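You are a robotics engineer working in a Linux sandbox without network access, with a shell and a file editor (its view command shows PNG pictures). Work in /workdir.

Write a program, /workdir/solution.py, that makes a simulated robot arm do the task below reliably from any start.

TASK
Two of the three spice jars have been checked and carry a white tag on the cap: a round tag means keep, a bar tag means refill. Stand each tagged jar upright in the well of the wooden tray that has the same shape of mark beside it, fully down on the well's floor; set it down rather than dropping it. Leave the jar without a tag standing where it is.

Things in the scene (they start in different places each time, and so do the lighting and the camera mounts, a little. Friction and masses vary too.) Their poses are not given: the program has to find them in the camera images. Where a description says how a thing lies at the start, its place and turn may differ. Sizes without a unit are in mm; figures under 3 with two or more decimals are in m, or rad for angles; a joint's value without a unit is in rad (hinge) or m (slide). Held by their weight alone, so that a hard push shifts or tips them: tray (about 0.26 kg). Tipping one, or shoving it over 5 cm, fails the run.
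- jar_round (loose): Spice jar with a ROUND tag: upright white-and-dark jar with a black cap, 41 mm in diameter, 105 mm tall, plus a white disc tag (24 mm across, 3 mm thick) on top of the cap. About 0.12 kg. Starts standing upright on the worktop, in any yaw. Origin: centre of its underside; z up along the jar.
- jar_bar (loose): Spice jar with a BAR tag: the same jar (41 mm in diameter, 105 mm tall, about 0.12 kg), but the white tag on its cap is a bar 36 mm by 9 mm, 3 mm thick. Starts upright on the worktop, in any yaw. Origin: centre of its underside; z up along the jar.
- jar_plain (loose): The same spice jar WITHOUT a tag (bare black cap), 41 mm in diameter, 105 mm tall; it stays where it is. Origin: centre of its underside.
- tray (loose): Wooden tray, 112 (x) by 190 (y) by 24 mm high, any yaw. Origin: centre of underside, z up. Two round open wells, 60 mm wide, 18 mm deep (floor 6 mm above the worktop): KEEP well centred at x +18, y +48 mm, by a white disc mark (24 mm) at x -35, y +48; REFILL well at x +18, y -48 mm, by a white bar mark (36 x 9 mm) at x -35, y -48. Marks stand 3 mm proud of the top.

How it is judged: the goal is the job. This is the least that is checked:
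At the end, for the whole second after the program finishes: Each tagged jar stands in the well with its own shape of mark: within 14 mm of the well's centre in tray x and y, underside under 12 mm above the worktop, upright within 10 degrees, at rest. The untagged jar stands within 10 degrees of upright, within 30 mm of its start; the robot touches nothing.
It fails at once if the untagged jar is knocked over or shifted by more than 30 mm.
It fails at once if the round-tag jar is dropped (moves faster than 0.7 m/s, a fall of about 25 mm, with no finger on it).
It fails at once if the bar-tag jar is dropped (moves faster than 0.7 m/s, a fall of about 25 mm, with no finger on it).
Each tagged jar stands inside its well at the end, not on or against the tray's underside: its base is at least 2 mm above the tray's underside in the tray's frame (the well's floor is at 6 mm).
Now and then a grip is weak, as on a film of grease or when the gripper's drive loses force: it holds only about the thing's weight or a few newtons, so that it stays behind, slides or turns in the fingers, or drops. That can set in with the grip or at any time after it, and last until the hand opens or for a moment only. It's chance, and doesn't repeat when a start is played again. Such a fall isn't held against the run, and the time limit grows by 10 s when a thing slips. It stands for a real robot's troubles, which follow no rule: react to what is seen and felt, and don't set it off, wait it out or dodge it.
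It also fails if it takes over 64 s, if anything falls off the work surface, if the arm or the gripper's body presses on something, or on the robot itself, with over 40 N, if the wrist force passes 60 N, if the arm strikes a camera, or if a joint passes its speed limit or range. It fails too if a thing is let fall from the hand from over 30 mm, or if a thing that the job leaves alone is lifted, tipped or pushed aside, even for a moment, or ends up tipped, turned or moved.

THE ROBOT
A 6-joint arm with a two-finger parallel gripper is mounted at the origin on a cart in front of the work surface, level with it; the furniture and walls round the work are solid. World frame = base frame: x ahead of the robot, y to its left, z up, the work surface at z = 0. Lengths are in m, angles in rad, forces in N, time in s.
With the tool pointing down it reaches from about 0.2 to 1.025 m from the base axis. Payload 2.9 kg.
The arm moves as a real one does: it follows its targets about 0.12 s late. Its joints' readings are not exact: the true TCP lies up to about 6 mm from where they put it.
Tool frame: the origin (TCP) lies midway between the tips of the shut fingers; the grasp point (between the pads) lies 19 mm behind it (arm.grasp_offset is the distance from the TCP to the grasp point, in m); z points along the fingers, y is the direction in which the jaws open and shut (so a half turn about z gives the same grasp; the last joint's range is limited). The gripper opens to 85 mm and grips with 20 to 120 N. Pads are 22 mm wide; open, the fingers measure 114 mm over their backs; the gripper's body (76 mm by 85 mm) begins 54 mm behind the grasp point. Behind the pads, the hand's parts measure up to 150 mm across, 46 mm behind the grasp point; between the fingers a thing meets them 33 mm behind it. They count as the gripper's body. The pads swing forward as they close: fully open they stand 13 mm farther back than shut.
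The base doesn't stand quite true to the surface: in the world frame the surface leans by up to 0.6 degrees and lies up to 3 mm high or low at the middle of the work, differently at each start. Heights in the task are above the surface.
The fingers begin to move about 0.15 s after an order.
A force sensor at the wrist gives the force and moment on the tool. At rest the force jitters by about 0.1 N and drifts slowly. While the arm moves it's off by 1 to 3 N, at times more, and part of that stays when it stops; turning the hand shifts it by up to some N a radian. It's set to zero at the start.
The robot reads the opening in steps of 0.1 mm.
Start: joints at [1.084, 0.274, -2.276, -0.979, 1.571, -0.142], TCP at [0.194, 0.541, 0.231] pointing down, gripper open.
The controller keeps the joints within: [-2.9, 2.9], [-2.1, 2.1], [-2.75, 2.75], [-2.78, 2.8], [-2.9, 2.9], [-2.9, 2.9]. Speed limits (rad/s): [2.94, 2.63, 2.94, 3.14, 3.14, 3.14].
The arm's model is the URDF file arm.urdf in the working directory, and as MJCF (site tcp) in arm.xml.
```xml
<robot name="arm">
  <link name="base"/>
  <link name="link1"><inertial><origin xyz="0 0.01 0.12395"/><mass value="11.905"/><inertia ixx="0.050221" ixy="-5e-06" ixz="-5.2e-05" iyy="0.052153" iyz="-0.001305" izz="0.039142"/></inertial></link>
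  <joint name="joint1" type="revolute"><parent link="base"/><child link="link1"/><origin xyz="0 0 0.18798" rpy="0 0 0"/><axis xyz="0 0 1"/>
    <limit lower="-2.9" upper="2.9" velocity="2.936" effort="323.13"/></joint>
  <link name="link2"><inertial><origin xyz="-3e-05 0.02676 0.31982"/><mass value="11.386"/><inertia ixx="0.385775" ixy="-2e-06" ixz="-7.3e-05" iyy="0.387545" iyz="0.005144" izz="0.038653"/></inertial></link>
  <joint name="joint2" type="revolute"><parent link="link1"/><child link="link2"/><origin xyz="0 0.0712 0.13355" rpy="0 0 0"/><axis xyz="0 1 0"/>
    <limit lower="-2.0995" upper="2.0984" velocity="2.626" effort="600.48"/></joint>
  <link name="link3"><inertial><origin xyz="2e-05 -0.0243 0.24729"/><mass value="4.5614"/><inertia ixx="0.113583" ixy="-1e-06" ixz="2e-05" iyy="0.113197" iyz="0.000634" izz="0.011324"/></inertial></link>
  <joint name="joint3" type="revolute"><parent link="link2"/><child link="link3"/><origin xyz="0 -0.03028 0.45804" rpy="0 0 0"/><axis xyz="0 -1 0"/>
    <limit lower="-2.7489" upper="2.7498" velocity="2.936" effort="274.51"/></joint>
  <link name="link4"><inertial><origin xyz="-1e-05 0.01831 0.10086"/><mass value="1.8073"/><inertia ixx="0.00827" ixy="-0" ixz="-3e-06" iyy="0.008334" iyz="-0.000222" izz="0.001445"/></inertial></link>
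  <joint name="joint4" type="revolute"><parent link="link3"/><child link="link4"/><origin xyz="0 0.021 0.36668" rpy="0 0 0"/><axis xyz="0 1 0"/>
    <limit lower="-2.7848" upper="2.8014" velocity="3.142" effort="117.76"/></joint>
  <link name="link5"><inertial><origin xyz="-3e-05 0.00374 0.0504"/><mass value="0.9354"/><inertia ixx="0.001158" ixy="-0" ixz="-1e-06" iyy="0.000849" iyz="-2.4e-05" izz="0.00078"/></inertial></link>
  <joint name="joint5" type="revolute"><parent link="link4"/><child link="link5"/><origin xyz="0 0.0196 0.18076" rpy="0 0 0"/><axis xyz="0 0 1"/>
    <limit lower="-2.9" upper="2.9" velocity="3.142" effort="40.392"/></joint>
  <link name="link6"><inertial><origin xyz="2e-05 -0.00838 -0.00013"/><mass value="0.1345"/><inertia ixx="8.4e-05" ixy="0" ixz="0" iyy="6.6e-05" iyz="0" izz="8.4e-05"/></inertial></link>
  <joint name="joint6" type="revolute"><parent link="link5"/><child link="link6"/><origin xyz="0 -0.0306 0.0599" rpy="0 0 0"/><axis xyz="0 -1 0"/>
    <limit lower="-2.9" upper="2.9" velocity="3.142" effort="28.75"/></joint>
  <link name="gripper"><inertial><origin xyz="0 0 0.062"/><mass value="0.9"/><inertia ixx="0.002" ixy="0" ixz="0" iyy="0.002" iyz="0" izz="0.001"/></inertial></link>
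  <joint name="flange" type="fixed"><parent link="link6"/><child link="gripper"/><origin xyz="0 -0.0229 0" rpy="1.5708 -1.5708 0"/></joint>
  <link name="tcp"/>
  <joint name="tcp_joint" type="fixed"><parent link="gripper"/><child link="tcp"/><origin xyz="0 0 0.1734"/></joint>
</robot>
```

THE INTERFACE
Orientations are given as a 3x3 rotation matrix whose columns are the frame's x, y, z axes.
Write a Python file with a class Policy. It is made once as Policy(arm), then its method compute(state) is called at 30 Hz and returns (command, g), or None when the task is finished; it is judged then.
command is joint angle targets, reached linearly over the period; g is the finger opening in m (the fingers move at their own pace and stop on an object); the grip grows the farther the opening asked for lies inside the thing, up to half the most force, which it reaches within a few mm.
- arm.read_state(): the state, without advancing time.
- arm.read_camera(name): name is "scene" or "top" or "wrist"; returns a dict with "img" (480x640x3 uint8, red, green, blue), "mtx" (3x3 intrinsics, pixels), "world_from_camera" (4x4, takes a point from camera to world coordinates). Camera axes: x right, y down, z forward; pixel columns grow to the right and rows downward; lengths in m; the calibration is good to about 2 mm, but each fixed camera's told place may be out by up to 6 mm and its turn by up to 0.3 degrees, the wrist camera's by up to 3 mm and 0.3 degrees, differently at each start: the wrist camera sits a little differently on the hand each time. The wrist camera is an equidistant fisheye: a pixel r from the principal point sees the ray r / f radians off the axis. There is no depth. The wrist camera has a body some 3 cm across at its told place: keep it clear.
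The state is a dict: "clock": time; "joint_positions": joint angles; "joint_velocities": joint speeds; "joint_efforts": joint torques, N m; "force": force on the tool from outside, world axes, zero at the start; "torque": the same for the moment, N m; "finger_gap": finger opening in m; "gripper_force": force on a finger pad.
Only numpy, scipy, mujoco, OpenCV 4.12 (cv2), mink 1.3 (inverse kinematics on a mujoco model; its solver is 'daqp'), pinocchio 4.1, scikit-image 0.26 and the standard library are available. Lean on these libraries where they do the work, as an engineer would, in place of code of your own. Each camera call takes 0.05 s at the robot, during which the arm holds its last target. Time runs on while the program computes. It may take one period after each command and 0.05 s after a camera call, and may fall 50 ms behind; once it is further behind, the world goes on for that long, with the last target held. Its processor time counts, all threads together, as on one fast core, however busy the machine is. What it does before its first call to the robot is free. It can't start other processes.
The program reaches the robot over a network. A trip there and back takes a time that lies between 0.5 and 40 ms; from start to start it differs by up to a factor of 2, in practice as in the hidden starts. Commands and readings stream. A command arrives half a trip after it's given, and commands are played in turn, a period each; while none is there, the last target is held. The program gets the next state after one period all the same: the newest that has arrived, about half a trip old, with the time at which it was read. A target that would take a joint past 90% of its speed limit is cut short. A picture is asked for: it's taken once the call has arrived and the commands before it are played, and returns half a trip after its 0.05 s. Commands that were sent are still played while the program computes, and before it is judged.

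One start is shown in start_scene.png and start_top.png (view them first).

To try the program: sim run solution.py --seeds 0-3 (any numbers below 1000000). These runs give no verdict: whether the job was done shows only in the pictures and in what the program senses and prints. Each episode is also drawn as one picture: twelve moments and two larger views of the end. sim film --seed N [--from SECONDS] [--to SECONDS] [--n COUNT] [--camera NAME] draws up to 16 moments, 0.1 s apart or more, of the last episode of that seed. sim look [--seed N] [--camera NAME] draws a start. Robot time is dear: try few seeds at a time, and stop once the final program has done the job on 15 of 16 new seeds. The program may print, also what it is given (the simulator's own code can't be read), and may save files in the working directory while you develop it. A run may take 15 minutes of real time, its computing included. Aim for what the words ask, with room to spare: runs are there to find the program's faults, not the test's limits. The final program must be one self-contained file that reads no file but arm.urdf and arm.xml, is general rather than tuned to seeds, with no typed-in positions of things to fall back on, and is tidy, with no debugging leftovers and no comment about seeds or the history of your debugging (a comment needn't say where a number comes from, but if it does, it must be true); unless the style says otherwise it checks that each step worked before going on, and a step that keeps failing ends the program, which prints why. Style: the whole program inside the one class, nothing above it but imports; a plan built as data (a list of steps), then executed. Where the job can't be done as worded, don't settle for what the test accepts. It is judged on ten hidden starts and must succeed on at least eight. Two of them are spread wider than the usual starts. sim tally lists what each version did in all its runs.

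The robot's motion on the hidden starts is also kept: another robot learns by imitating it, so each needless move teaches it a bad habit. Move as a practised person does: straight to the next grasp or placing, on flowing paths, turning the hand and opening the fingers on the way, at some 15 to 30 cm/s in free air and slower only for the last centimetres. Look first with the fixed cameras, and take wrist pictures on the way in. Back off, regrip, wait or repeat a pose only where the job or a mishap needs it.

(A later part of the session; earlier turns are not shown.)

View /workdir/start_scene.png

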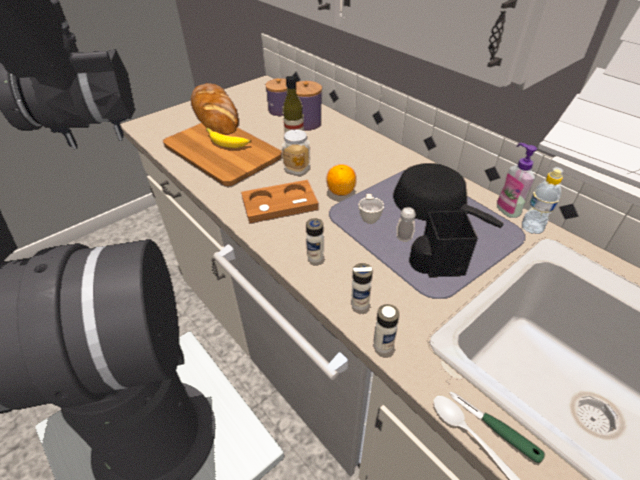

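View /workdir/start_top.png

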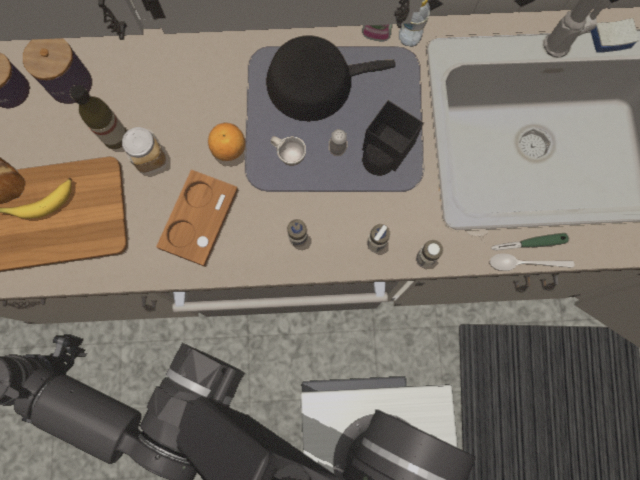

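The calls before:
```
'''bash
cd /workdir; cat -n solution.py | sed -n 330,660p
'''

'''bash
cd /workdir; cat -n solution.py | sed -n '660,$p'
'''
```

```text
   330	        self.jars[shape] = tag
   331	        if self._in_well(shape, tag):
   332	            self.placed.add(shape)
   333	        self.plan = self._remaining_steps(first=shape)
   334	
   335	    def _find_standing(self, shape):
   336	        """The jar's tag, if two wrist pictures running show it at rest near where it was last known."""
   337	        last = None
   338	        for _ in range(4):
   339	            view, seen = self._picture("wrist"), None
   340	            for height in (self.jars[shape][2], self.TAG_TOP + self.TRAY_TOP):
   341	                if seen is None:
   342	                    seen = self._measure(view, shape, np.append(self.jars[shape][:2], height), 0.09)
   343	            if seen is not None and self._hidden(view, seen):
   344	                seen = None
   345	            if seen is not None and last is not None and np.linalg.norm(seen - last) < 0.002:
   346	                return self._behind(view, seen, self._floor(seen) + self.TAG_TOP) if self._floor(seen) else seen
   347	            last = seen
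   348	            yield from self._wait(lambda: False, 0.1)
   349	        return None
   350	
   351	    def _lay_clear(self, shape):
   352	        """Lift a fallen jar straight out of a cramped place and lay it where there is room to stand it up."""
   353	        pick, place, point, axis = self._plan_laying_clear(shape)
   354	        yield from self._move_fallen(shape, pick, place)
   355	        self.jars[shape], self.fallen_axis = point, axis
   356	
   357	    def _stand_up(self, shape):
   358	        """Take a fallen jar by its cap with the hand aslant, turn it upright and stand it on a free place."""
   359	        poses = self._plan_standing_up(shape, self.jars[shape], self.fallen_axis)
   360	        if poses is None:
   361	            raise self.Mishap(f"the hand has no way to stand the {shape} jar up")
   362	        yield from self._move_fallen(shape, *poses)
   363	        self.jars[shape] = poses[1][:3] + [0, 0, self.GRIP_BELOW_TAG]
   364	        yield from self._go(self._high(self.lead), self.FREE_SPEED)
   365	        self.plan = self._remaining_steps(first=shape)
   366	
   367	    def _move_fallen(self, shape, pick, place):
   368	        """Grip the fallen jar with the hand in one pose and let go of it in another."""
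   369	        def guarded(*motions):
   370	            for _ in chain(*motions):
   371	                yield
   372	                if self._touching(self.BUMP_FORCE):
   373	                    raise self.Mishap(f"the hand bumped into something beside the fallen {shape} jar")
   374	
   375	        hover = pick + [0, 0, 0.07, 0, 0]
   376	        yield from guarded(self._arc(lambda: self._high(pick), self.TURNING_HEIGHT - self.lead[2], 0.0, shape),
   377	                           self._go(hover, self.FREE_SPEED), self._settle(hover, 0.003))
   378	        pick = pick + [*self._refine_fallen(self._picture("wrist"), shape), 0, 0, 0]
   379	        yield from guarded(self._go(pick + [0, 0, 0.05, 0, 0], self.NEAR_SPEED), self._go(pick, 0.05), self._settle(pick, 0.003))
   380	        yield from self._close(shape)
   381	        for _ in chain(self._go(self._high(pick), self.FREE_SPEED), self._arc(lambda: self._high(place), 0.0, 0.0, shape),
   382	                       self._go(place + [0, 0, 0.06, 0, 0], self.FREE_SPEED), self._lower(lambda: place)):
   383	            yield
   384	            if not self._gripping():
   385	                raise self.Mishap(f"the fallen {shape} jar slipped out of the fingers")
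   386	        yield from self._release()
   387	
   388	    def _high(self, pose):
   389	        return np.array([*pose[:2], self.TURNING_HEIGHT, *pose[3:]])
   390	
   391	    @staticmethod
   392	    def _yaw_along(axis, place):
   393	        """Heading of an axis, within half a turn of a place's bearing."""
   394	        bearing = np.arctan2(place[1], place[0])
   395	        return bearing + (np.arctan2(axis[1], axis[0]) - bearing + np.pi) % (2 * np.pi) - np.pi
   396	
   397	    def _plan_laying_clear(self, shape):
   398	        """Hand poses for picking the fallen jar up and laying it down, and the jar's grip point and axis then."""
   399	        targets = []
   400	        for spot, side in product(self._free_spots(shape, 0.02), (1, -1)):
   401	            axis = side * np.array([-spot[1], spot[0], 0]) / np.linalg.norm(spot)
   402	            point = spot + 0.03 * axis + [0, 0, self.JAR_RADIUS]
   403	            if not self._heights(np.linspace(point + 0.02 * axis, point - 0.085 * axis, 8), 0.03, shape).any():
   404	                inward = max(self.INNER_RADIUS + 0.04 - np.linalg.norm(spot), 0)
   405	                targets.append((np.linalg.norm(point - self.jars[shape]) + 5 * inward, point, axis))
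   406	        for _, point, axis in sorted(targets, key=lambda target: target[0])[:40]:
   407	            options = []
   408	            for along, side, tilt in product((0.03, 0.04, 0.02, 0.05, 0.01, 0.06, 0.0, 0.07), (1, -1), (0.0, -0.2, 0.2)):
   409	                poses = np.array([[*cap - along * direction + [0, 0, 0.005], self._yaw_along(side * direction, cap), tilt]
   410	                                  for cap, direction in ((self.jars[shape], self.fallen_axis), (point, axis))])
   411	                options.append((abs(poses[1, 3] - poses[0, 3]) / 10 + abs(tilt) + 10 * abs(along - 0.03), poses))
   412	            options = np.array([poses for _, poses in sorted(options, key=lambda option: option[0])])
   413	            fitting = options[self._hand_fits(options[:, 0], shape) & self._hand_fits(options[:, 1], shape)]
   414	            if len(fitting) and self._plan_standing_up(shape, point, axis) is not None:
   415	                for pick, place in fitting[:8]:
   416	                    if self._first_unreachable(pick, place) is None:
   417	                        return pick, place, point, axis
   418	        raise self.Hopeless(f"the {shape} jar has fallen where the hand cannot get at it safely")
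   419	
   420	    def _plan_standing_up(self, shape, point, axis):
   421	        """Hand poses, a quarter turn of tilt apart, for picking up a lying jar and standing it down; or None."""
   422	        spots = self._free_spots(shape, 0.02)
   423	        options = []
   424	        for slant, side in product(np.radians((45, 35, 55, 25)), (1, -1)):
   425	            pick = np.array([*point + [0, 0, 0.005], self._yaw_along(-side * axis, point), side * slant])
   426	            if not len(spots) or not self._hand_fits(pick[None], shape)[0]:
   427	                continue
   428	            places = np.array([(*spot[:2], self.TAG_TOP - self.GRIP_BELOW_TAG, np.arctan2(spot[1], spot[0]) + turn,
   429	                                side * (slant - np.pi / 2)) for spot in spots for turn in np.radians(range(-120, 121, 20))])
   430	            for place in places[self._hand_fits(places, shape)]:
   431	                cost = 5 * np.linalg.norm(place[:2] - pick[:2]) + 0.3 * abs(place[3] - pick[3]) + 2 * abs(slant - np.pi / 4)
   432	                options.append((cost + 30 * max(self.INNER_RADIUS - np.linalg.norm(place[:2]), 0), pick, place))
   433	        unreachable = set()
   434	        for _, pick, place in sorted(options, key=lambda option: option[0]):
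   435	            turns = [tuple(pick[3:]), (round(place[3] - np.arctan2(place[1], place[0]), 2), place[4])]
   436	            if unreachable.isdisjoint(turns):
   437	                failed = self._first_unreachable(pick, place)
   438	                if failed is None:
   439	                    return pick, place
   440	                unreachable.add(turns[failed])
   441	        return None
   442	
   443	    def _hand_fits(self, poses, ignored):
   444	        """Which poses keep the hand above the things round it, and the wrist from reaching over the far clutter."""
   445	        axes = Rotation.from_euler("ZYX", np.c_[poses[:, 3], -poses[:, 4], np.full(len(poses), np.pi)])
   446	        fits = np.ones(len(poses), bool)
   447	        for *centre, radius in self.HAND_SPHERES:
   448	            points = poses[:, :3] + axes.apply(centre)
   449	            under, beside = (self._heights(points, radius + margin, ignored) for margin in (-0.005, 0.006))
   450	            fits &= points[:, 2] - radius > np.where(beside > self.MARK_TOP, beside, under) + 0.004
   451	        return fits & (points[:, 0] < np.maximum(self.worktop.max_bound[0] + 0.06, poses[:, 0] + 0.02))
   452	
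   453	    def _first_unreachable(self, pick, place):
   454	        """0 if the arm cannot get to the first pose, 1 if it cannot go on to the second, else None."""
   455	        arm, pose = mink.Configuration(self.model, self.solved.q), self._high(self.lead)
   456	        for index, goal in enumerate((pick, place)):
   457	            high = self._high(goal)
   458	            for pose in (*self._route(pose, high, None)[::4], *np.linspace(high, goal, 5), high):
   459	                joints = self._solve(arm, pose, 5)
   460	                wrist = arm.get_transform_frame_to_world("link4", "body").translation()
   461	                if (np.any(abs(joints) > self.model.jnt_range[:, 1] - 0.01) or np.sin(joints[4]) < 0.35
   462	                        or wrist[2] < 0.14 or (np.linalg.norm(wrist[:2]) < 0.2 and wrist[2] < 0.28)):
   463	                    return index
   464	        return None
   465	
   466	    def _free_spots(self, ignored, spacing):
   467	        """Places on the worktop with room for a standing jar."""
   468	        spots = self._grid((*self.worktop.min_bound, 0.0), self.worktop.max_bound, spacing).reshape(-1, 3).astype(float)
   469	        spots = spots[self.worktop.find_simplex(spots[:, :2]) >= 0]
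   470	        return spots[(self._heights(spots, self.SWEEP, ignored) == 0)
   471	                     & (self._heights(spots, self.HAND_RADIUS - 0.01, ignored) <= self.MARK_TOP)]
   472	
   473	    # ------------------------------------------------------------------ the jar in the hand
   474	
   475	    def _gripping(self):
   476	        return self.state["finger_gap"] > (self.SHUT + 2 * self.JAR_RADIUS) / 2
   477	
   478	    def _firm(self):
   479	        return self.state["gripper_force"] > self.FIRM_GRIP
   480	
   481	    def _touching(self, force=TOUCH_FORCE):
   482	        return self.loads[-1] - np.median(list(self.loads)[:5]) > force
   483	
   484	    def _close(self, shape):
   485	        self.opening = self.SHUT
   486	        if not (yield from self._wait(lambda: self.state["finger_gap"] < 2 * self.JAR_RADIUS and self._firm(), 1.0)):
   487	            raise self.Mishap(f"the fingers got no firm grip on the {shape} jar")
   488	
   489	    def _release(self):
   490	        self.opening, self.held = self.RELEASE, None
   491	        if not (yield from self._wait(lambda: self.state["finger_gap"] > 2 * self.JAR_RADIUS + 0.001, 1.0)):
   492	            raise self.Mishap("the fingers did not open")
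   493	
   494	    def _holding_frame(self, view=None):
   495	        """The hand's frame with the lean taken out, so that z runs down the held jar."""
   496	        frame = self._hand_frame(view)
   497	        frame[:3, :3] = frame[:3, :3] @ Rotation.from_euler("y", -self.lean).as_matrix()
   498	        return frame
   499	
   500	    def _follow_held(self, view, shape):
   501	        """Update where the tag is in the hand, taking any change to be a slide along the jar."""
   502	        hand = self._holding_frame(view)
   503	        self.unseen += 1
   504	        for slide in (0, 0.012, 0.024):
   505	            seen = self._measure(view, shape, self._transform(hand, self.held + [0, 0, slide]), 0.012)
   506	            if seen is not None:
   507	                eye, seen = (self._transform(np.linalg.inv(hand), p) for p in (view["world_from_camera"][:3, 3], seen))
   508	                tag = eye + (seen - eye) * (self.held[0] - eye[0]) / (seen[0] - eye[0])
   509	                self.held = tag if abs(tag[2] - self.held[2]) > self.SLIDE / 2 else self.held + [0, tag[1] - self.held[1], 0]
   510	                self.unseen = 0
   511	                return
   512	
   513	    def _placing(self, spot, yaw):
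   514	        """Hand pose that stands the held jar on a spot."""
   515	        return np.array([*spot + [0, 0, self.TAG_TOP] - self._rotation(yaw, 0) @ self.held, yaw, self.lean])
   516	
   517	    def _landing(self, goal):
   518	        gap = self._hand_pose() - goal()
   519	        return np.linalg.norm(gap[:2]) < 0.01 and gap[2] < 0.02
   520	
   521	    def _lower(self, goal):
   522	        """Descend ever more slowly until the jar is felt to stand, or well past the height at which it should.
   523	
   524	        A slack grip passes on no touch; then the height alone ends the descent.
   525	        """
   526	        def above(height):
   527	            pose = goal().copy()
   528	            pose[2] = min(pose[2] + height, self.lead[2])
   529	            return pose
   530	
   531	        def landed():
   532	            return self._touching() or (not self._firm() and self._hand_pose()[2] < goal()[2] + 0.002)
   533	
   534	        for height, speed in self.DESCENT:
   535	            yield from self._go(lambda: above(height), speed, landed)
   536	        yield from self._settle(self.lead, 0.002, landed)
   537	        self._stop_at(self._hand_pose())
   538	
   539	    def _floor(self, point):
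   540	        """Height of what a jar at a place stands on."""
   541	        if any(np.linalg.norm((point - self._well(shape))[:2]) < 2 * self.WELL_PLAY for shape in self.SHAPES):
   542	            return self.WELL_FLOOR
   543	        return self.TRAY_TOP * (self._tray_distance(point) == 0)
   544	
   545	    def _in_well(self, shape, tag, slack=0.0):
   546	        return tag is not None and np.linalg.norm((tag - self._well(shape))[:2]) < self.WELL_PLAY + slack
   547	
   548	    def _well(self, shape):
   549	        """Centre of a well's floor."""
   550	        height = np.mean([mark[2] for mark in self.marks.values()]) - self.MARK_TOP + self.WELL_FLOOR
   551	        return np.append(self.marks[shape][:2] + self.MARK_TO_WELL * self._tray_axes()[0], height)
   552	
   553	    # ------------------------------------------------------------------ motion
   554	
   555	    @staticmethod
   556	    def _rotation(yaw, tilt):
   557	        return Rotation.from_euler("ZYX", [yaw, -tilt, np.pi]).as_matrix()
   558	
   559	    def _hand_frame(self, view=None):
   560	        """The grasp point's frame in the world, now or when a wrist picture was taken."""
   561	        if view is not None:
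   562	            return view["world_from_camera"] @ self.camera_from_hand
   563	        frame = self.measured.get_transform_frame_to_world("tcp", "site").as_matrix()
   564	        frame[:3, 3] -= self.arm.grasp_offset * frame[:3, 2]
   565	        return frame
   566	
   567	    def _hand_pose(self):
   568	        frame = self._hand_frame()
   569	        yaw, pitch, _ = Rotation.from_matrix(frame[:3, :3]).as_euler("ZYX")
   570	        return np.array([*frame[:3, 3], yaw, -pitch])
   571	
   572	    @staticmethod
   573	    def _transform(frame, point):
   574	        return point @ frame[:3, :3].T + frame[:3, 3]
   575	
   576	    def _solve(self, arm, pose, iterations=3):
   577	        """Move a model of the arm to a hand pose and give its joint angles."""
   578	        axes = self._rotation(*pose[3:])
   579	        self.task.set_target(mink.SE3.from_rotation_and_translation(
   580	            mink.SO3.from_matrix(axes), pose[:3] + self.arm.grasp_offset * axes[:, 2]))
   581	        for _ in range(iterations):
   582	            arm.integrate_inplace(mink.solve_ik(arm, [self.task], 1.0, "daqp", damping=1e-6, limits=self.limits), 1.0)
   583	        return arm.q
   584	
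   585	    def _sent(self):
   586	        return self.weights @ np.array(self.trail)
   587	
   588	    def _stop_at(self, pose):
   589	        self.lead = pose.copy()
   590	        self.trail = deque([pose.copy()] * self.SMOOTHING, maxlen=self.SMOOTHING)
   591	
   592	    def _halt(self):
   593	        """Stop at once, without going back over the ground that the arm is about to cover."""
   594	        sent, hand = self._sent(), self._hand_pose()
   595	        self._stop_at(hand if self._touching() or np.linalg.norm((sent - hand)[:2]) < 0.006 else sent)
   596	
   597	    def _go(self, goal, speed, until=lambda: False):
   598	        """Run the lead pose straight to a goal, which is a pose or a function that gives the latest one."""
   599	        while not until():
   600	            gap = (goal() if callable(goal) else goal) - self.lead
   601	            periods = max(np.linalg.norm(gap[:3]) / speed, np.linalg.norm(gap[3:]) / self.TURN_SPEED) / self.PERIOD
   602	            periods = max(round(periods), 1)
   603	            self.lead = self.lead + gap / periods
   604	            yield
   605	            if periods == 1:
   606	                return
   607	
   608	    def _wait(self, done, seconds):
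   609	        """Hold the lead pose until a condition is met; says whether it was met in time."""
   610	        for _ in range(round(seconds / self.PERIOD)):
   611	            if done():
   612	                return True
   613	            yield
   614	        return bool(done())
   615	
   616	    def _settle(self, goal, tolerance, until=lambda: False):
   617	        def arrived():
   618	            self.lead = np.array(goal() if callable(goal) else goal)
   619	            return until() or np.linalg.norm((self._hand_pose() - self.lead)[:3]) < tolerance
   620	
   621	        return (yield from self._wait(arrived, 1.2))
   622	
   623	    def _looking(self, motion, look, due):
   624	        """Run a motion and, whenever they are due, hand wrist pictures to a function.
   625	
   626	        The arm holds its target during a picture, so the motion takes a double stride before and after.
   627	        """
   628	        since = 0
   629	        for _ in motion:
   630	            since += 1
   631	            if since >= self.LOOK_INTERVAL and due():
   632	                self.trail.append(self.lead.copy())
   633	                next(motion, None)
   634	                yield
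   635	                look(self._picture("wrist"))
   636	                next(motion, None)
   637	                self.trail.append(self.lead.copy())
   638	                next(motion, None)
   639	                since = 0
   640	            yield
   641	
   642	    def _arc(self, goal, rise, hover, ignored):
   643	        """Rise, cross over whatever is in the way and arrive above the goal, which may shift meanwhile."""
   644	        planned = goal()
   645	        way = self._route(self.lead + [0, 0, rise, 0, 0], planned + [0, 0, hover, 0, 0], ignored)
   646	        way = np.vstack([self.lead, way, planned + [0, 0, hover, 0, 0]])
   647	        shares = np.r_[0, np.linspace(0, 1, len(way) - 2), 1]
   648	        legs = np.diff(way, axis=0)
   649	        times = np.cumsum(np.r_[0, np.maximum(np.linalg.norm(legs[:, :3], axis=1) / self.FREE_SPEED,
   650	                                              np.linalg.norm(legs[:, 3:], axis=1) / self.TURN_SPEED) + 1e-6])
   651	        moments = np.linspace(0, times[-1], int(times[-1] / self.PERIOD) + 2)[1:]
   652	        for *pose, share in make_interp_spline(times, np.c_[way, shares], k=1)(moments):
   653	            self.lead = pose + share * (goal() - planned)
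   654	            yield
   655	
   656	    def _route(self, start, end, ignored):
   657	        """Poses along the lowest convex arch from start to end, bent round the zone too near the base."""
   658	        share = np.linspace(0, 1, 60)
   659	        way = np.linspace(start, end, len(share))
   660	        radii = np.linalg.norm(way[:, :2], axis=1)
```

```text
   660	        radii = np.linalg.norm(way[:, :2], axis=1)
   661	        short = self._inner_radius(way, *way[:, 3:].T) - radii
   662	        short -= np.interp(share, (0, 1), np.maximum(short[[0, -1]], 0))
   663	        way[:, :2] *= 1 + np.maximum(short / radii, 0)[:, None]
   664	        need = self._heights(way, self.HAND_RADIUS, ignored) + self.arm.grasp_offset
   665	        if self.held is not None:
   666	            need = np.maximum(need, self._heights(way, self.SWEEP, ignored) + self.TAG_TOP + self.held[2])
   667	        need = np.maximum(way[:, 2], need + self.CLEARANCE)
   668	        arch = np.sort(ConvexHull(np.vstack([np.c_[share, need], [[0, -1], [1, -1]]])).vertices)[:-2]
   669	        way[:, 2] = np.interp(share, share[arch], need[arch])
   670	        return way
   671	
   672	    def _inner_radius(self, place, yaw, tilt):
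   673	        """How near the base the elbow lets the hand come; leaning the hand outwards lets it come nearer."""
   674	        return self.INNER_RADIUS + self.RADIUS_PER_LEAN * tilt * np.cos(yaw - np.arctan2(place[..., 1], place[..., 0]))
   675	
   676	    def _heights(self, points, radius, ignored):
   677	        """Height of the tallest thing within a radius of each point."""
   678	        heights = self.MARK_TOP * (self._tray_distance(points) < radius)
   679	        heights = np.maximum(heights, self.CLUTTER_HEIGHT * (self.clutter.query(points[:, :2])[0] < radius))
   680	        for name, jar in self.jars.items():
   681	            if name != ignored:
   682	                near = np.linalg.norm(points[:, :2] - jar[:2], axis=1) < radius + self.JAR_RADIUS
   683	                heights = np.maximum(heights, jar[2] * near)
   684	        return heights
   685	
   686	    def _choose_turn(self, place, ignored, leans):
   687	        """Yaw and lean that are within reach, leave room beside the fingers and take least turning of the wrist."""
   688	        bearing = np.arctan2(place[1], place[0])
   689	        unturned = self.lead[3] + bearing - np.arctan2(self.lead[1], self.lead[0])
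   690	        yaws, leans = np.array(list(product(bearing + np.radians(np.arange(-90, 91, 5)), leans))).T
   691	        jaws = np.stack([-np.sin(yaws), np.cos(yaws)], -1)
   692	        backs = place[:2] + 0.045 * np.stack([jaws, -jaws])
   693	        cost = abs(yaws - unturned) + 0.3 * abs(yaws - bearing) + 2 * abs(leans)
   694	        cost += 300 * np.maximum(self._inner_radius(place, yaws, leans) - np.linalg.norm(place[:2]), 0)
   695	        cost += 20 * np.maximum(0.03 - self.clutter.query(backs)[0].min(0), 0)
   696	        for name, jar in self.jars.items():
   697	            if name != ignored:
   698	                room = np.linalg.norm(backs - jar[:2], axis=-1).min(0) - self.JAR_RADIUS
   699	                cost += 100 * np.maximum(0.033 - room, 0)
   700	        return yaws[cost.argmin()], leans[cost.argmin()]
   701	
   702	    # ------------------------------------------------------------------ cameras
   703	
   704	    def _picture(self, name):
   705	        return {**self.arm.read_camera(name), "name": name}
   706	
   707	    @staticmethod
   708	    def _pixels(view, points):
   709	        """Pixel coordinates of world points in a picture."""
   710	        pose, mtx = view["world_from_camera"].astype("f4"), view["mtx"].astype("f4")
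   711	        local = (np.asarray(points, "f4") - pose[:3, 3]) @ pose[:3, :3]
   712	        if view["name"] == "wrist":
   713	            off_axis = np.maximum(np.hypot(local[..., 0], local[..., 1]), 1e-9)
   714	            scale = np.arctan2(off_axis, local[..., 2]) / off_axis
   715	        else:
   716	            scale = 1 / np.maximum(local[..., 2], 1e-6)
   717	        return local[..., :2] * scale[..., None] * mtx.diagonal()[:2] + mtx[:2, 2]
   718	
   719	    def _sample(self, view, points, image=None):
   720	        """Colours seen at a 2-D array of world points."""
   721	        image = view["img"] if image is None else image
   722	        return cv2.remap(image, self._pixels(view, points), None, cv2.INTER_LINEAR,
   723	                         borderMode=cv2.BORDER_REPLICATE).astype("f4")
   724	
   725	    @staticmethod
   726	    def _grid(low, high, cell):
   727	        """Level grid of points, indexed [x, y], at the height of the low corner."""
   728	        x, y = np.meshgrid(np.arange(low[0], high[0], cell), np.arange(low[1], high[1], cell), indexing="ij")
   729	        return np.stack([x, y, np.full_like(x, low[2])], -1).astype("f4")
   730	
   731	    def _shape_scores(self, patch, cell, shape, angles=None):
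   732	        """Correlation of a plan view with a white disc or bar on a darker ground, one map per angle."""
   733	        half = int(self.JAR_RADIUS / cell)
   734	        x, y = np.mgrid[-half:half + 1, -half:half + 1] * cell
   735	        window = (np.hypot(x, y) <= self.JAR_RADIUS).astype("f4")
   736	        weights = window / window.sum()
   737	        mean = cv2.filter2D(patch, -1, weights)
   738	        spread = np.sqrt(np.maximum(cv2.filter2D(patch * patch, -1, weights) - mean ** 2, 0) + self.IMAGE_NOISE ** 2)
   739	        if shape == "round":
   740	            depths = [self.DISC_RADIUS - np.hypot(x, y)]
   741	        else:
   742	            depths = [np.minimum(self.BAR_SIZE[0] / 2 - abs(x * np.cos(a) + y * np.sin(a)),
   743	                                 self.BAR_SIZE[1] / 2 - abs(y * np.cos(a) - x * np.sin(a)))
   744	                      for a in (self.BAR_ANGLES if angles is None else angles)]
   745	        maps = []
   746	        for depth in depths:
   747	            figure = np.clip(0.5 + depth / (2 * cell), 0, 1)
   748	            figure -= (figure * weights).sum()
   749	            kernel = figure * weights / np.sqrt((figure ** 2 * weights).sum())
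   750	            maps.append(cv2.filter2D(patch, -1, kernel.astype("f4")) / spread)
   751	        return np.array(maps)
   752	
   753	    def _patch(self, centre, half, cell):
   754	        return self._grid(centre - np.array([half, half, 0]), centre + half, cell)
   755	
   756	    def _plan_grid(self, height):
   757	        return self._grid((*self.SEARCH_LOW, height), self.SEARCH_HIGH, self.CELL)
   758	
   759	    def _cap_sides(self, scene, grid):
   760	        """How much each cell looks, in the slanting view, like a black cap above a white neck."""
   761	        grey = cv2.blur(cv2.cvtColor(scene["img"], cv2.COLOR_RGB2GRAY), (2, 2))
   762	        facing = (scene["world_from_camera"][:3, 3].astype("f4") - grid) * np.float32([1, 1, 0])
   763	        facing /= np.linalg.norm(facing, axis=-1, keepdims=True)
   764	        across = facing[..., [1, 0, 2]] * np.float32([-1, 1, 0])
   765	
   766	        def band(below_top):
   767	            return [self._sample(scene, grid + 0.018 * facing + side * across - np.float32([0, 0, below_top]), grey)
   768	                    for side in (-0.009, 0.009)]
   769	
   770	        cap, neck, top = np.max(band(0.014), 0), np.min(band(0.035), 0), self._sample(scene, grid, grey)
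   771	        score = np.minimum((neck - cap) / (neck + cap + 20), 2 * (top - cap) / (top + cap + 20))
   772	        return ndimage.maximum_filter(score, int(2 * self.CAMERA_DISAGREEMENT / self.CELL) + 1)
   773	
   774	    def _lid_scores(self, colour, name):
   775	        """How much each cell of a plan view looks like the top of the named jar."""
   776	        if name in self.SHAPES:
   777	            return self._shape_scores(colour.min(-1), self.CELL, name).max(0)
   778	
   779	        def stands_out(image, inner, outer):
   780	            return np.subtract(*(cv2.GaussianBlur(image, (0, 0), size / self.CELL) for size in (inner, outer)))
   781	
   782	        red, blue = np.log(colour[..., 0] + 10), np.log(colour[..., 2] + 10)
   783	        dark_cap, blue_emblem = -stands_out(red, 0.009, 0.025), stands_out(blue - red, 0.007, 0.016)
   784	        return np.clip(np.minimum(3.5 * dark_cap, 7 * blue_emblem), 0, 1)
   785	
   786	    def _find_jars(self, top, scene, names):
   787	        """Tops of the named jars: the likeliest places in the top view that the scene view bears out."""
   788	        grid = self._plan_grid(self.TAG_TOP)
   789	        colour = self._sample(top, grid)
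   790	        possible = np.clip(self._cap_sides(scene, grid) / 0.25, 0, 1) * ~self._on_wood(colour)
   791	        jars = {}
   792	        for name in names:
   793	            scores = self._lid_scores(colour, name) * possible
   794	            places = []
   795	            for cell in map(tuple, peak_local_max(scores, min_distance=8, num_peaks=5)):
   796	                near = self._patch(grid[cell], self.CAMERA_DISAGREEMENT + 2 * self.JAR_RADIUS, self.CELL)
   797	                agrees = np.linalg.norm(near - grid[cell], axis=-1) < self.CAMERA_DISAGREEMENT
   798	                second = self._lid_scores(self._sample(scene, near), name)[agrees].max()
   799	                places.append(((2 * scores[cell] + second) / 3, cell))
   800	            score, cell = max(places, default=(0, None))
   801	            if score > (0.78 if name in self.SHAPES else 0.5):
   802	                jars[name] = grid[cell].astype(float)
   803	                possible[np.linalg.norm(grid - grid[cell], axis=-1) < 2 * self.JAR_RADIUS] = 0
   804	        return jars
   805	
   806	    def _find_marks(self, top):
   807	        """Places of the tray's two marks."""
   808	        grid = self._plan_grid(self.MARK_TOP)
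   809	        colour = self._sample(top, grid)
   810	        wood = self._on_wood(colour)
   811	        discs = self._shape_scores(colour[..., 2], self.CELL, "round")[0] * wood
   812	        bars = self._shape_scores(colour[..., 2], self.CELL, "bar") * wood
   813	        angles = np.radians(np.arange(0, 360, 0.5))
   814	        layers = np.round(angles / self.BAR_ANGLES[1]) % len(self.BAR_ANGLES)
   815	        ring = self.MARK_SPACING * np.stack([np.cos(angles), np.sin(angles), 0 * angles], -1)
   816	        best = {}, -1.0
   817	        for cell in peak_local_max(discs, min_distance=5, num_peaks=6):
   818	            along = ndimage.map_coordinates(bars, [layers, *(cell + ring[:, :2] / self.CELL).T], order=1)
   819	            score = min(discs[tuple(cell)], along.max())
   820	            if score > best[1]:
   821	                disc = grid[tuple(cell)].astype(float)
   822	                best = {"round": disc, "bar": disc + ring[along.argmax()]}, float(score)
   823	        if best[1] < 0.6:
   824	            raise self.Mishap("the top camera did not find the tray's marks")
   825	        return best[0]
   826	
   827	    def _on_wood(self, colour):
   828	        """Cells of a plan view that have mostly wood round them."""
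   829	        wood = (colour[..., 0] > 1.6 * colour[..., 2] + 5) & (colour[..., 0] > 1.2 * colour[..., 1])
   830	        return cv2.blur(wood.astype("f4"), (int(2 * self.JAR_RADIUS / self.CELL),) * 2) > 0.4
   831	
   832	    def _find_clutter(self, top):
   833	        """Places that show neither bare worktop, shadow nor the flat purple mat, apart from the jars and the tray."""
   834	        grid = self._plan_grid(0.0)[::2, ::2]
   835	        colour = self._sample(top, grid, cv2.blur(top["img"], (3, 3))) + 1
   836	        known = self._tray_distance(grid) < 0.012
   837	        for jar in self.jars.values():
   838	            known |= self._covered(top, grid, jar, self.JAR_RADIUS + 0.012)
   839	        ratio = colour / np.median(colour[ndimage.binary_dilation(known, iterations=3) & ~known], axis=0)
   840	        purple = cv2.blur(np.log(ratio[..., 0] * ratio[..., 2] / ratio[..., 1] ** 2), (3, 3))
   841	        flat = (ratio.min(-1) > 0.35) & (ratio.max(-1) < 1.2 * np.minimum(ratio.min(-1), 1)) & (abs(purple) < 0.08)
   842	        tinted = (purple > 0.06) & (ratio[..., 2] > ratio[..., 0]) & (ratio.min(-1) > 0.35)
   843	        if tinted.any():
   844	            mat = abs(np.log(colour / np.median(colour[tinted], axis=0))).max(-1) < 0.1
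   845	            labels, _ = ndimage.label(ndimage.binary_opening(mat))
   846	            mat &= labels == np.bincount(labels[tinted], minlength=2)[1:].argmax() + 1
   847	            flat = np.where(convex_hull_image(mat), mat, flat)
   848	        return grid[ndimage.binary_opening(~flat & ~known, np.ones((3, 3)))][:, :2].astype(float)
   849	
   850	    def _covered(self, view, grid, jar, radius):
   851	        """Cells of a plan view behind a standing jar."""
   852	        axis = [self._behind(view, jar - [0, 0, depth], grid[0, 0, 2]) for depth in np.linspace(0, self.TAG_TOP, 4)]
   853	        return np.any([np.linalg.norm(grid - point, axis=-1) < radius for point in axis], axis=0)
   854	
   855	    def _measure(self, view, shape, guess, reach, blur=0.0):
   856	        """Centre of the white disc or bar within reach of a guess, taken at the guess's height, or None."""
   857	        grid = self._patch(guess, reach + self.JAR_RADIUS, self.CELL)
   858	        scores = self._shape_scores(100 * np.log(self._sample(view, grid).min(-1) + 10), self.CELL, shape)
   859	        scores *= np.linalg.norm(grid - guess, axis=-1) < reach
   860	        fits = [(0.0, None)]
   861	        peaks = peak_local_max(scores.max(0), min_distance=2, num_peaks=3, threshold_abs=0.4)
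   862	        for cell in (*peaks, np.array(grid.shape[:2]) // 2):
   863	            angle = self.BAR_ANGLES[scores[:, cell[0], cell[1]].argmax()]
   864	            fits.append(self._fit_outline(view, shape, grid[tuple(cell)].astype(float), angle, blur))
   865	            if fits[-1][0] > 0.95:
   866	                break
   867	        support, centre = max(fits, key=lambda fit: fit[0])
   868	        return centre if support > 0.8 else None
   869	
   870	    def _outline(self, shape):
   871	        """Points round a tag's edge and their outward normals, as complex numbers."""
   872	        if shape == "round":
   873	            normals = np.exp(2j * np.pi * np.arange(32) / 32)
   874	            return self.DISC_RADIUS * normals, normals
   875	        length, width = self.BAR_SIZE
   876	        points = np.r_[np.linspace(-0.42, 0.42, 11) * length + 0.5j * width,
   877	                       0.5 * length + 1j * width * np.linspace(-0.25, 0.25, 5)]
   878	        normals = np.r_[[1j] * 11, [1] * 5]
   879	        return np.r_[points, -points], np.r_[normals, -normals]
   880	
   881	    def _fit_outline(self, view, shape, centre, angle, blur):
   882	        """Fit a tag's outline to bright-to-dark edges; gives the share of it that lies on edges, and its centre.
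   883	
   884	        All edges count alike, however strong, so that a shadow across the tag cannot draw the fit.
   885	        """
   886	        outline, outward = self._outline(shape)
   887	        step = 0.00025
   888	        steps, probe = np.arange(-28, 29) * step, np.arange(len(outline))
   889	        place, turn = complex(*centre[:2]), np.exp(1j * angle)
   890	        for spread in (1.0, 0.3):
   891	            points, normals = outline * turn, outward * turn / abs(turn)
   892	            probes = place + points[:, None] + normals[:, None] * steps
   893	            white = self._sample(view, np.dstack([probes.real, probes.imag, np.full(probes.shape, centre[2])])).min(-1)
   894	            width = 0.0005 + 0.12 * blur
   895	            drop = -ndimage.gaussian_filter1d(white, width / step, order=1)
   896	            contrast = drop * (width + 0.1 * blur) / step / (ndimage.gaussian_filter1d(white, width / step) + 10)
   897	            edges = (drop == ndimage.maximum_filter1d(drop, 5)) & (contrast > 0.07)
   898	            misses = np.where(edges[:, None, :], steps - steps[:, None], 1.0)
   899	            misses = np.take_along_axis(misses, abs(misses).argmin(-1)[..., None], -1)[..., 0]
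   900	            lever = points * normals.conj()
   901	            motions = np.c_[normals.real, normals.imag, lever.real, -lever.imag]
   902	            moves = self.OUTLINE_MOVES * spread
   903	            index = np.clip(np.round(moves @ motions.T / step).astype(int) + len(steps) // 2, 0, len(steps) - 1)
   904	            tolerance = 0.0008 + 0.08 * blur
   905	            best = (np.minimum(abs(misses) / tolerance, 1.5) ** 2)[probe, index].sum(1).argmin()
   906	            miss = misses[probe, index[best]]
   907	            fits = abs(miss) < 1.3 * tolerance
   908	            move = moves[best] + np.linalg.lstsq(motions * fits[:, None], miss * fits, rcond=1e-4)[0]
   909	            place, turn = place + complex(*move[:2]), turn * complex(1 + move[2], move[3])
   910	        return fits.mean() * (abs(abs(turn) - 1) < 0.12), np.array([place.real, place.imag, centre[2]])
   911	
   912	    def _fallen_scores(self, view, grid, angles, changed=None):
   913	        """How much each cell looks like the grip point of a lying jar, for each heading of its cap."""
   914	        grey = np.log(self._sample(view, grid).mean(-1) + 10)
   915	        x, y = np.mgrid[-45:46, -45:46] * self.CELL
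   916	        neck = self.GRIP_BELOW_TAG - self.CAP_LENGTH
   917	        scores = []
   918	        for angle in angles:
   919	            along, across = x * np.cos(angle) + y * np.sin(angle), y * np.cos(angle) - x * np.sin(angle)
   920	
   921	            def mean(image, start, end, left, right):
   922	                box = (along > start) & (along < end) & (across > left) & (across < right)
   923	                return cv2.filter2D(image, -1, (box / box.sum()).astype("f4"))
   924	
   925	            cap = mean(grey, neck, neck + 0.018, -0.018, 0.018)
   926	            score = (mean(grey, neck - 0.01, neck, -0.014, 0.014) - cap).clip(0)
   927	            for side in ((-0.03, -0.021), (0.021, 0.03)):
   928	                score *= np.sqrt((mean(grey, neck, neck + 0.018, *side) - cap).clip(0))
   929	            if changed is not None:
   930	                score *= mean(changed, neck, neck + 0.018, -0.018, 0.018) * mean(changed, -0.082, neck, -0.018, 0.018) ** 2
   931	            scores.append(score)
   932	        return np.array(scores)
   933	
   934	    def _find_fallen(self, top, shape):
   935	        """Grip point and axis of a jar lying where the first picture showed none."""
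   936	        grid = self._plan_grid(self.JAR_RADIUS)
   937	        change = np.log((self._sample(top, grid) + 10) / (self._sample(self.first_top, grid) + 10))
   938	        change = cv2.blur(change - np.median(change, axis=(0, 1)), (2, 2))
   939	        changed = ((abs(change).max(-1) > 0.25) | (np.ptp(change, axis=-1) > 0.1)).astype("f4")
   940	        for name, jar in self.jars.items():
   941	            if name != shape:
   942	                changed[self._covered(top, grid, jar, self.JAR_RADIUS + 0.004)] = 0
   943	        angles = np.radians(np.arange(0, 360, 10))
   944	        seen = cv2.blur(changed, (10, 10)) > 0.6
   945	        if seen.any():
   946	            window = ndimage.find_objects(ndimage.maximum_filter(seen, 50).astype(int))[0]
   947	            scores = self._fallen_scores(top, grid[window], angles, changed[window].copy())
   948	            turn, *cell = np.unravel_index(scores.argmax(), scores.shape)
   949	            if scores.max() > 0.15:
   950	                point, axis = grid[window][tuple(cell)].astype(float), np.array([np.cos(angles[turn]), np.sin(angles[turn]), 0])
   951	                floor = self.TRAY_TOP * (self._tray_distance(point - 0.03 * axis) == 0)
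   952	                return self._behind(top, point, floor + self.JAR_RADIUS), axis
   953	        raise self.Hopeless(f"the {shape} jar is nowhere to be seen on the worktop")
   954	
   955	    def _refine_fallen(self, view, shape):
   956	        """How far the wrist camera puts the fallen jar's grip point from where the top camera did."""
   957	        upper_side = self.jars[shape] + [0, 0, 0.8 * self.JAR_RADIUS]
   958	        grid = self._patch(upper_side, 0.06, self.CELL)
   959	        scores = self._fallen_scores(view, grid, [self._yaw_along(self.fallen_axis, upper_side)])[0]
   960	        scores *= np.linalg.norm(grid - upper_side, axis=-1) < self.WRIST_SEARCH
   961	        if scores.max() < 0.15:
   962	            raise self.Mishap(f"the wrist camera did not see the fallen {shape} jar")
   963	        return (grid[scores > 0.9 * scores.max()].mean(0) - upper_side)[:2]
   964	
   965	    def _blur(self):
   966	        """How far the hand travels during an exposure."""
   967	        jacobian = self.measured.get_frame_jacobian("tcp", "site")[:3]
   968	        return self.EXPOSURE * np.linalg.norm(jacobian @ self.state["joint_velocities"])
   969	
   970	    def _hidden(self, view, point):
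   971	        """Whether the fingers or the held jar lie on the line of sight to a point."""
   972	        line = np.linspace(view["world_from_camera"][:3, 3], point, 80)
   973	        x, y, z = self._transform(np.linalg.inv(self._hand_frame(view)), line).T
   974	        half_gap = self.state["finger_gap"] / 2
   975	        inner, outer = half_gap - 0.003, half_gap + 0.018 + 0.6 * np.maximum(-z, 0)
   976	        hidden = (abs(x) < 0.018) & (abs(y) > inner) & (abs(y) < outer) & (z < self.arm.grasp_offset)
   977	        if self.held is not None:
   978	            x, y, z = (self._transform(np.linalg.inv(self._holding_frame(view)), line) - self.held).T
   979	            hidden |= (np.hypot(x, y) < self.JAR_RADIUS + 0.004) & (z > 0) & (z < self.TAG_TOP)
   980	        return hidden.any()
   981	
   982	    def _locate(self, view, expected, sights):
   983	        """Add a wrist picture's lines of sight to the tags of one rigid thing, and give the tags' best places."""
   984	        for shape, point in expected.items():
   985	            seen = self._measure(view, shape, point, self.WRIST_SEARCH, self._blur())
   986	            if seen is not None and not self._hidden(view, seen):
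   987	                sights.append((shape, view["world_from_camera"][:3, 3], seen))
   988	        if not sights:
   989	            return dict(expected)
   990	        centre = np.mean(list(expected.values()), axis=0)
   991	        motions = {shape: np.c_[np.eye(3), np.cross([0, 0, 1], point - centre)] for shape, point in expected.items()}
   992	        rows, misses = [], []
   993	        for shape, eye, seen in sights:
   994	            ray = seen - eye
   995	            across = (np.eye(3) - np.outer(ray, ray) / (ray @ ray)) / (self.SIGHT_ERROR * np.linalg.norm(ray))
   996	            rows.append(across @ motions[shape])
   997	            misses.append(across @ (eye - expected[shape]))
   998	        rows, misses, prior = np.array(rows), np.array(misses), 1 / np.square(self.EXPECTED_ERROR)
   999	        fits = []
  1000	        for weights in np.eye(len(sights)):  # each sight in turn is trusted first, so a false one is outvoted
  1001	            for _ in range(5):
  1002	                move = np.linalg.solve(np.einsum("s,sij,sik->jk", weights, rows, rows) + np.diag(prior),
  1003	                                       np.einsum("s,sij,si->j", weights, rows, misses))
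  1004	                errors = np.square(rows @ move - misses).sum(1) / 4
  1005	                weights = 1 / (1 + errors) ** 2
  1006	            fits.append((4 * np.sum(errors / (1 + errors)) + 0.3 * prior @ move ** 2, move))
  1007	        move = min(fits, key=lambda fit: fit[0])[1]
  1008	        return {shape: point + motions[shape] @ move for shape, point in expected.items()}
  1009	
  1010	    @staticmethod
  1011	    def _behind(view, point, height):
  1012	        """Where the line of sight through a point meets the given height."""
  1013	        eye = view["world_from_camera"][:3, 3]
  1014	        return eye + (np.asarray(point) - eye) * (height - eye[2]) / (point[2] - eye[2])
  1015	
  1016	    def _tray_axes(self):
  1017	        along = self.marks["round"][:2] - self.marks["bar"][:2]
  1018	        along /= np.linalg.norm(along)
  1019	        return np.array([[along[1], -along[0]], along])
  1020	
  1021	    def _tray_distance(self, points):
  1022	        """Distance in plan from points to the tray's outline; zero on the tray."""
  1023	        axes = self._tray_axes()
  1024	        centre = (self.marks["round"][:2] + self.marks["bar"][:2]) / 2 + self.MARK_TO_CENTRE * axes[0]
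  1025	        return np.linalg.norm(np.maximum(abs((points[..., :2] - centre) @ axes.T) - self.TRAY_HALF, 0), axis=-1)
```

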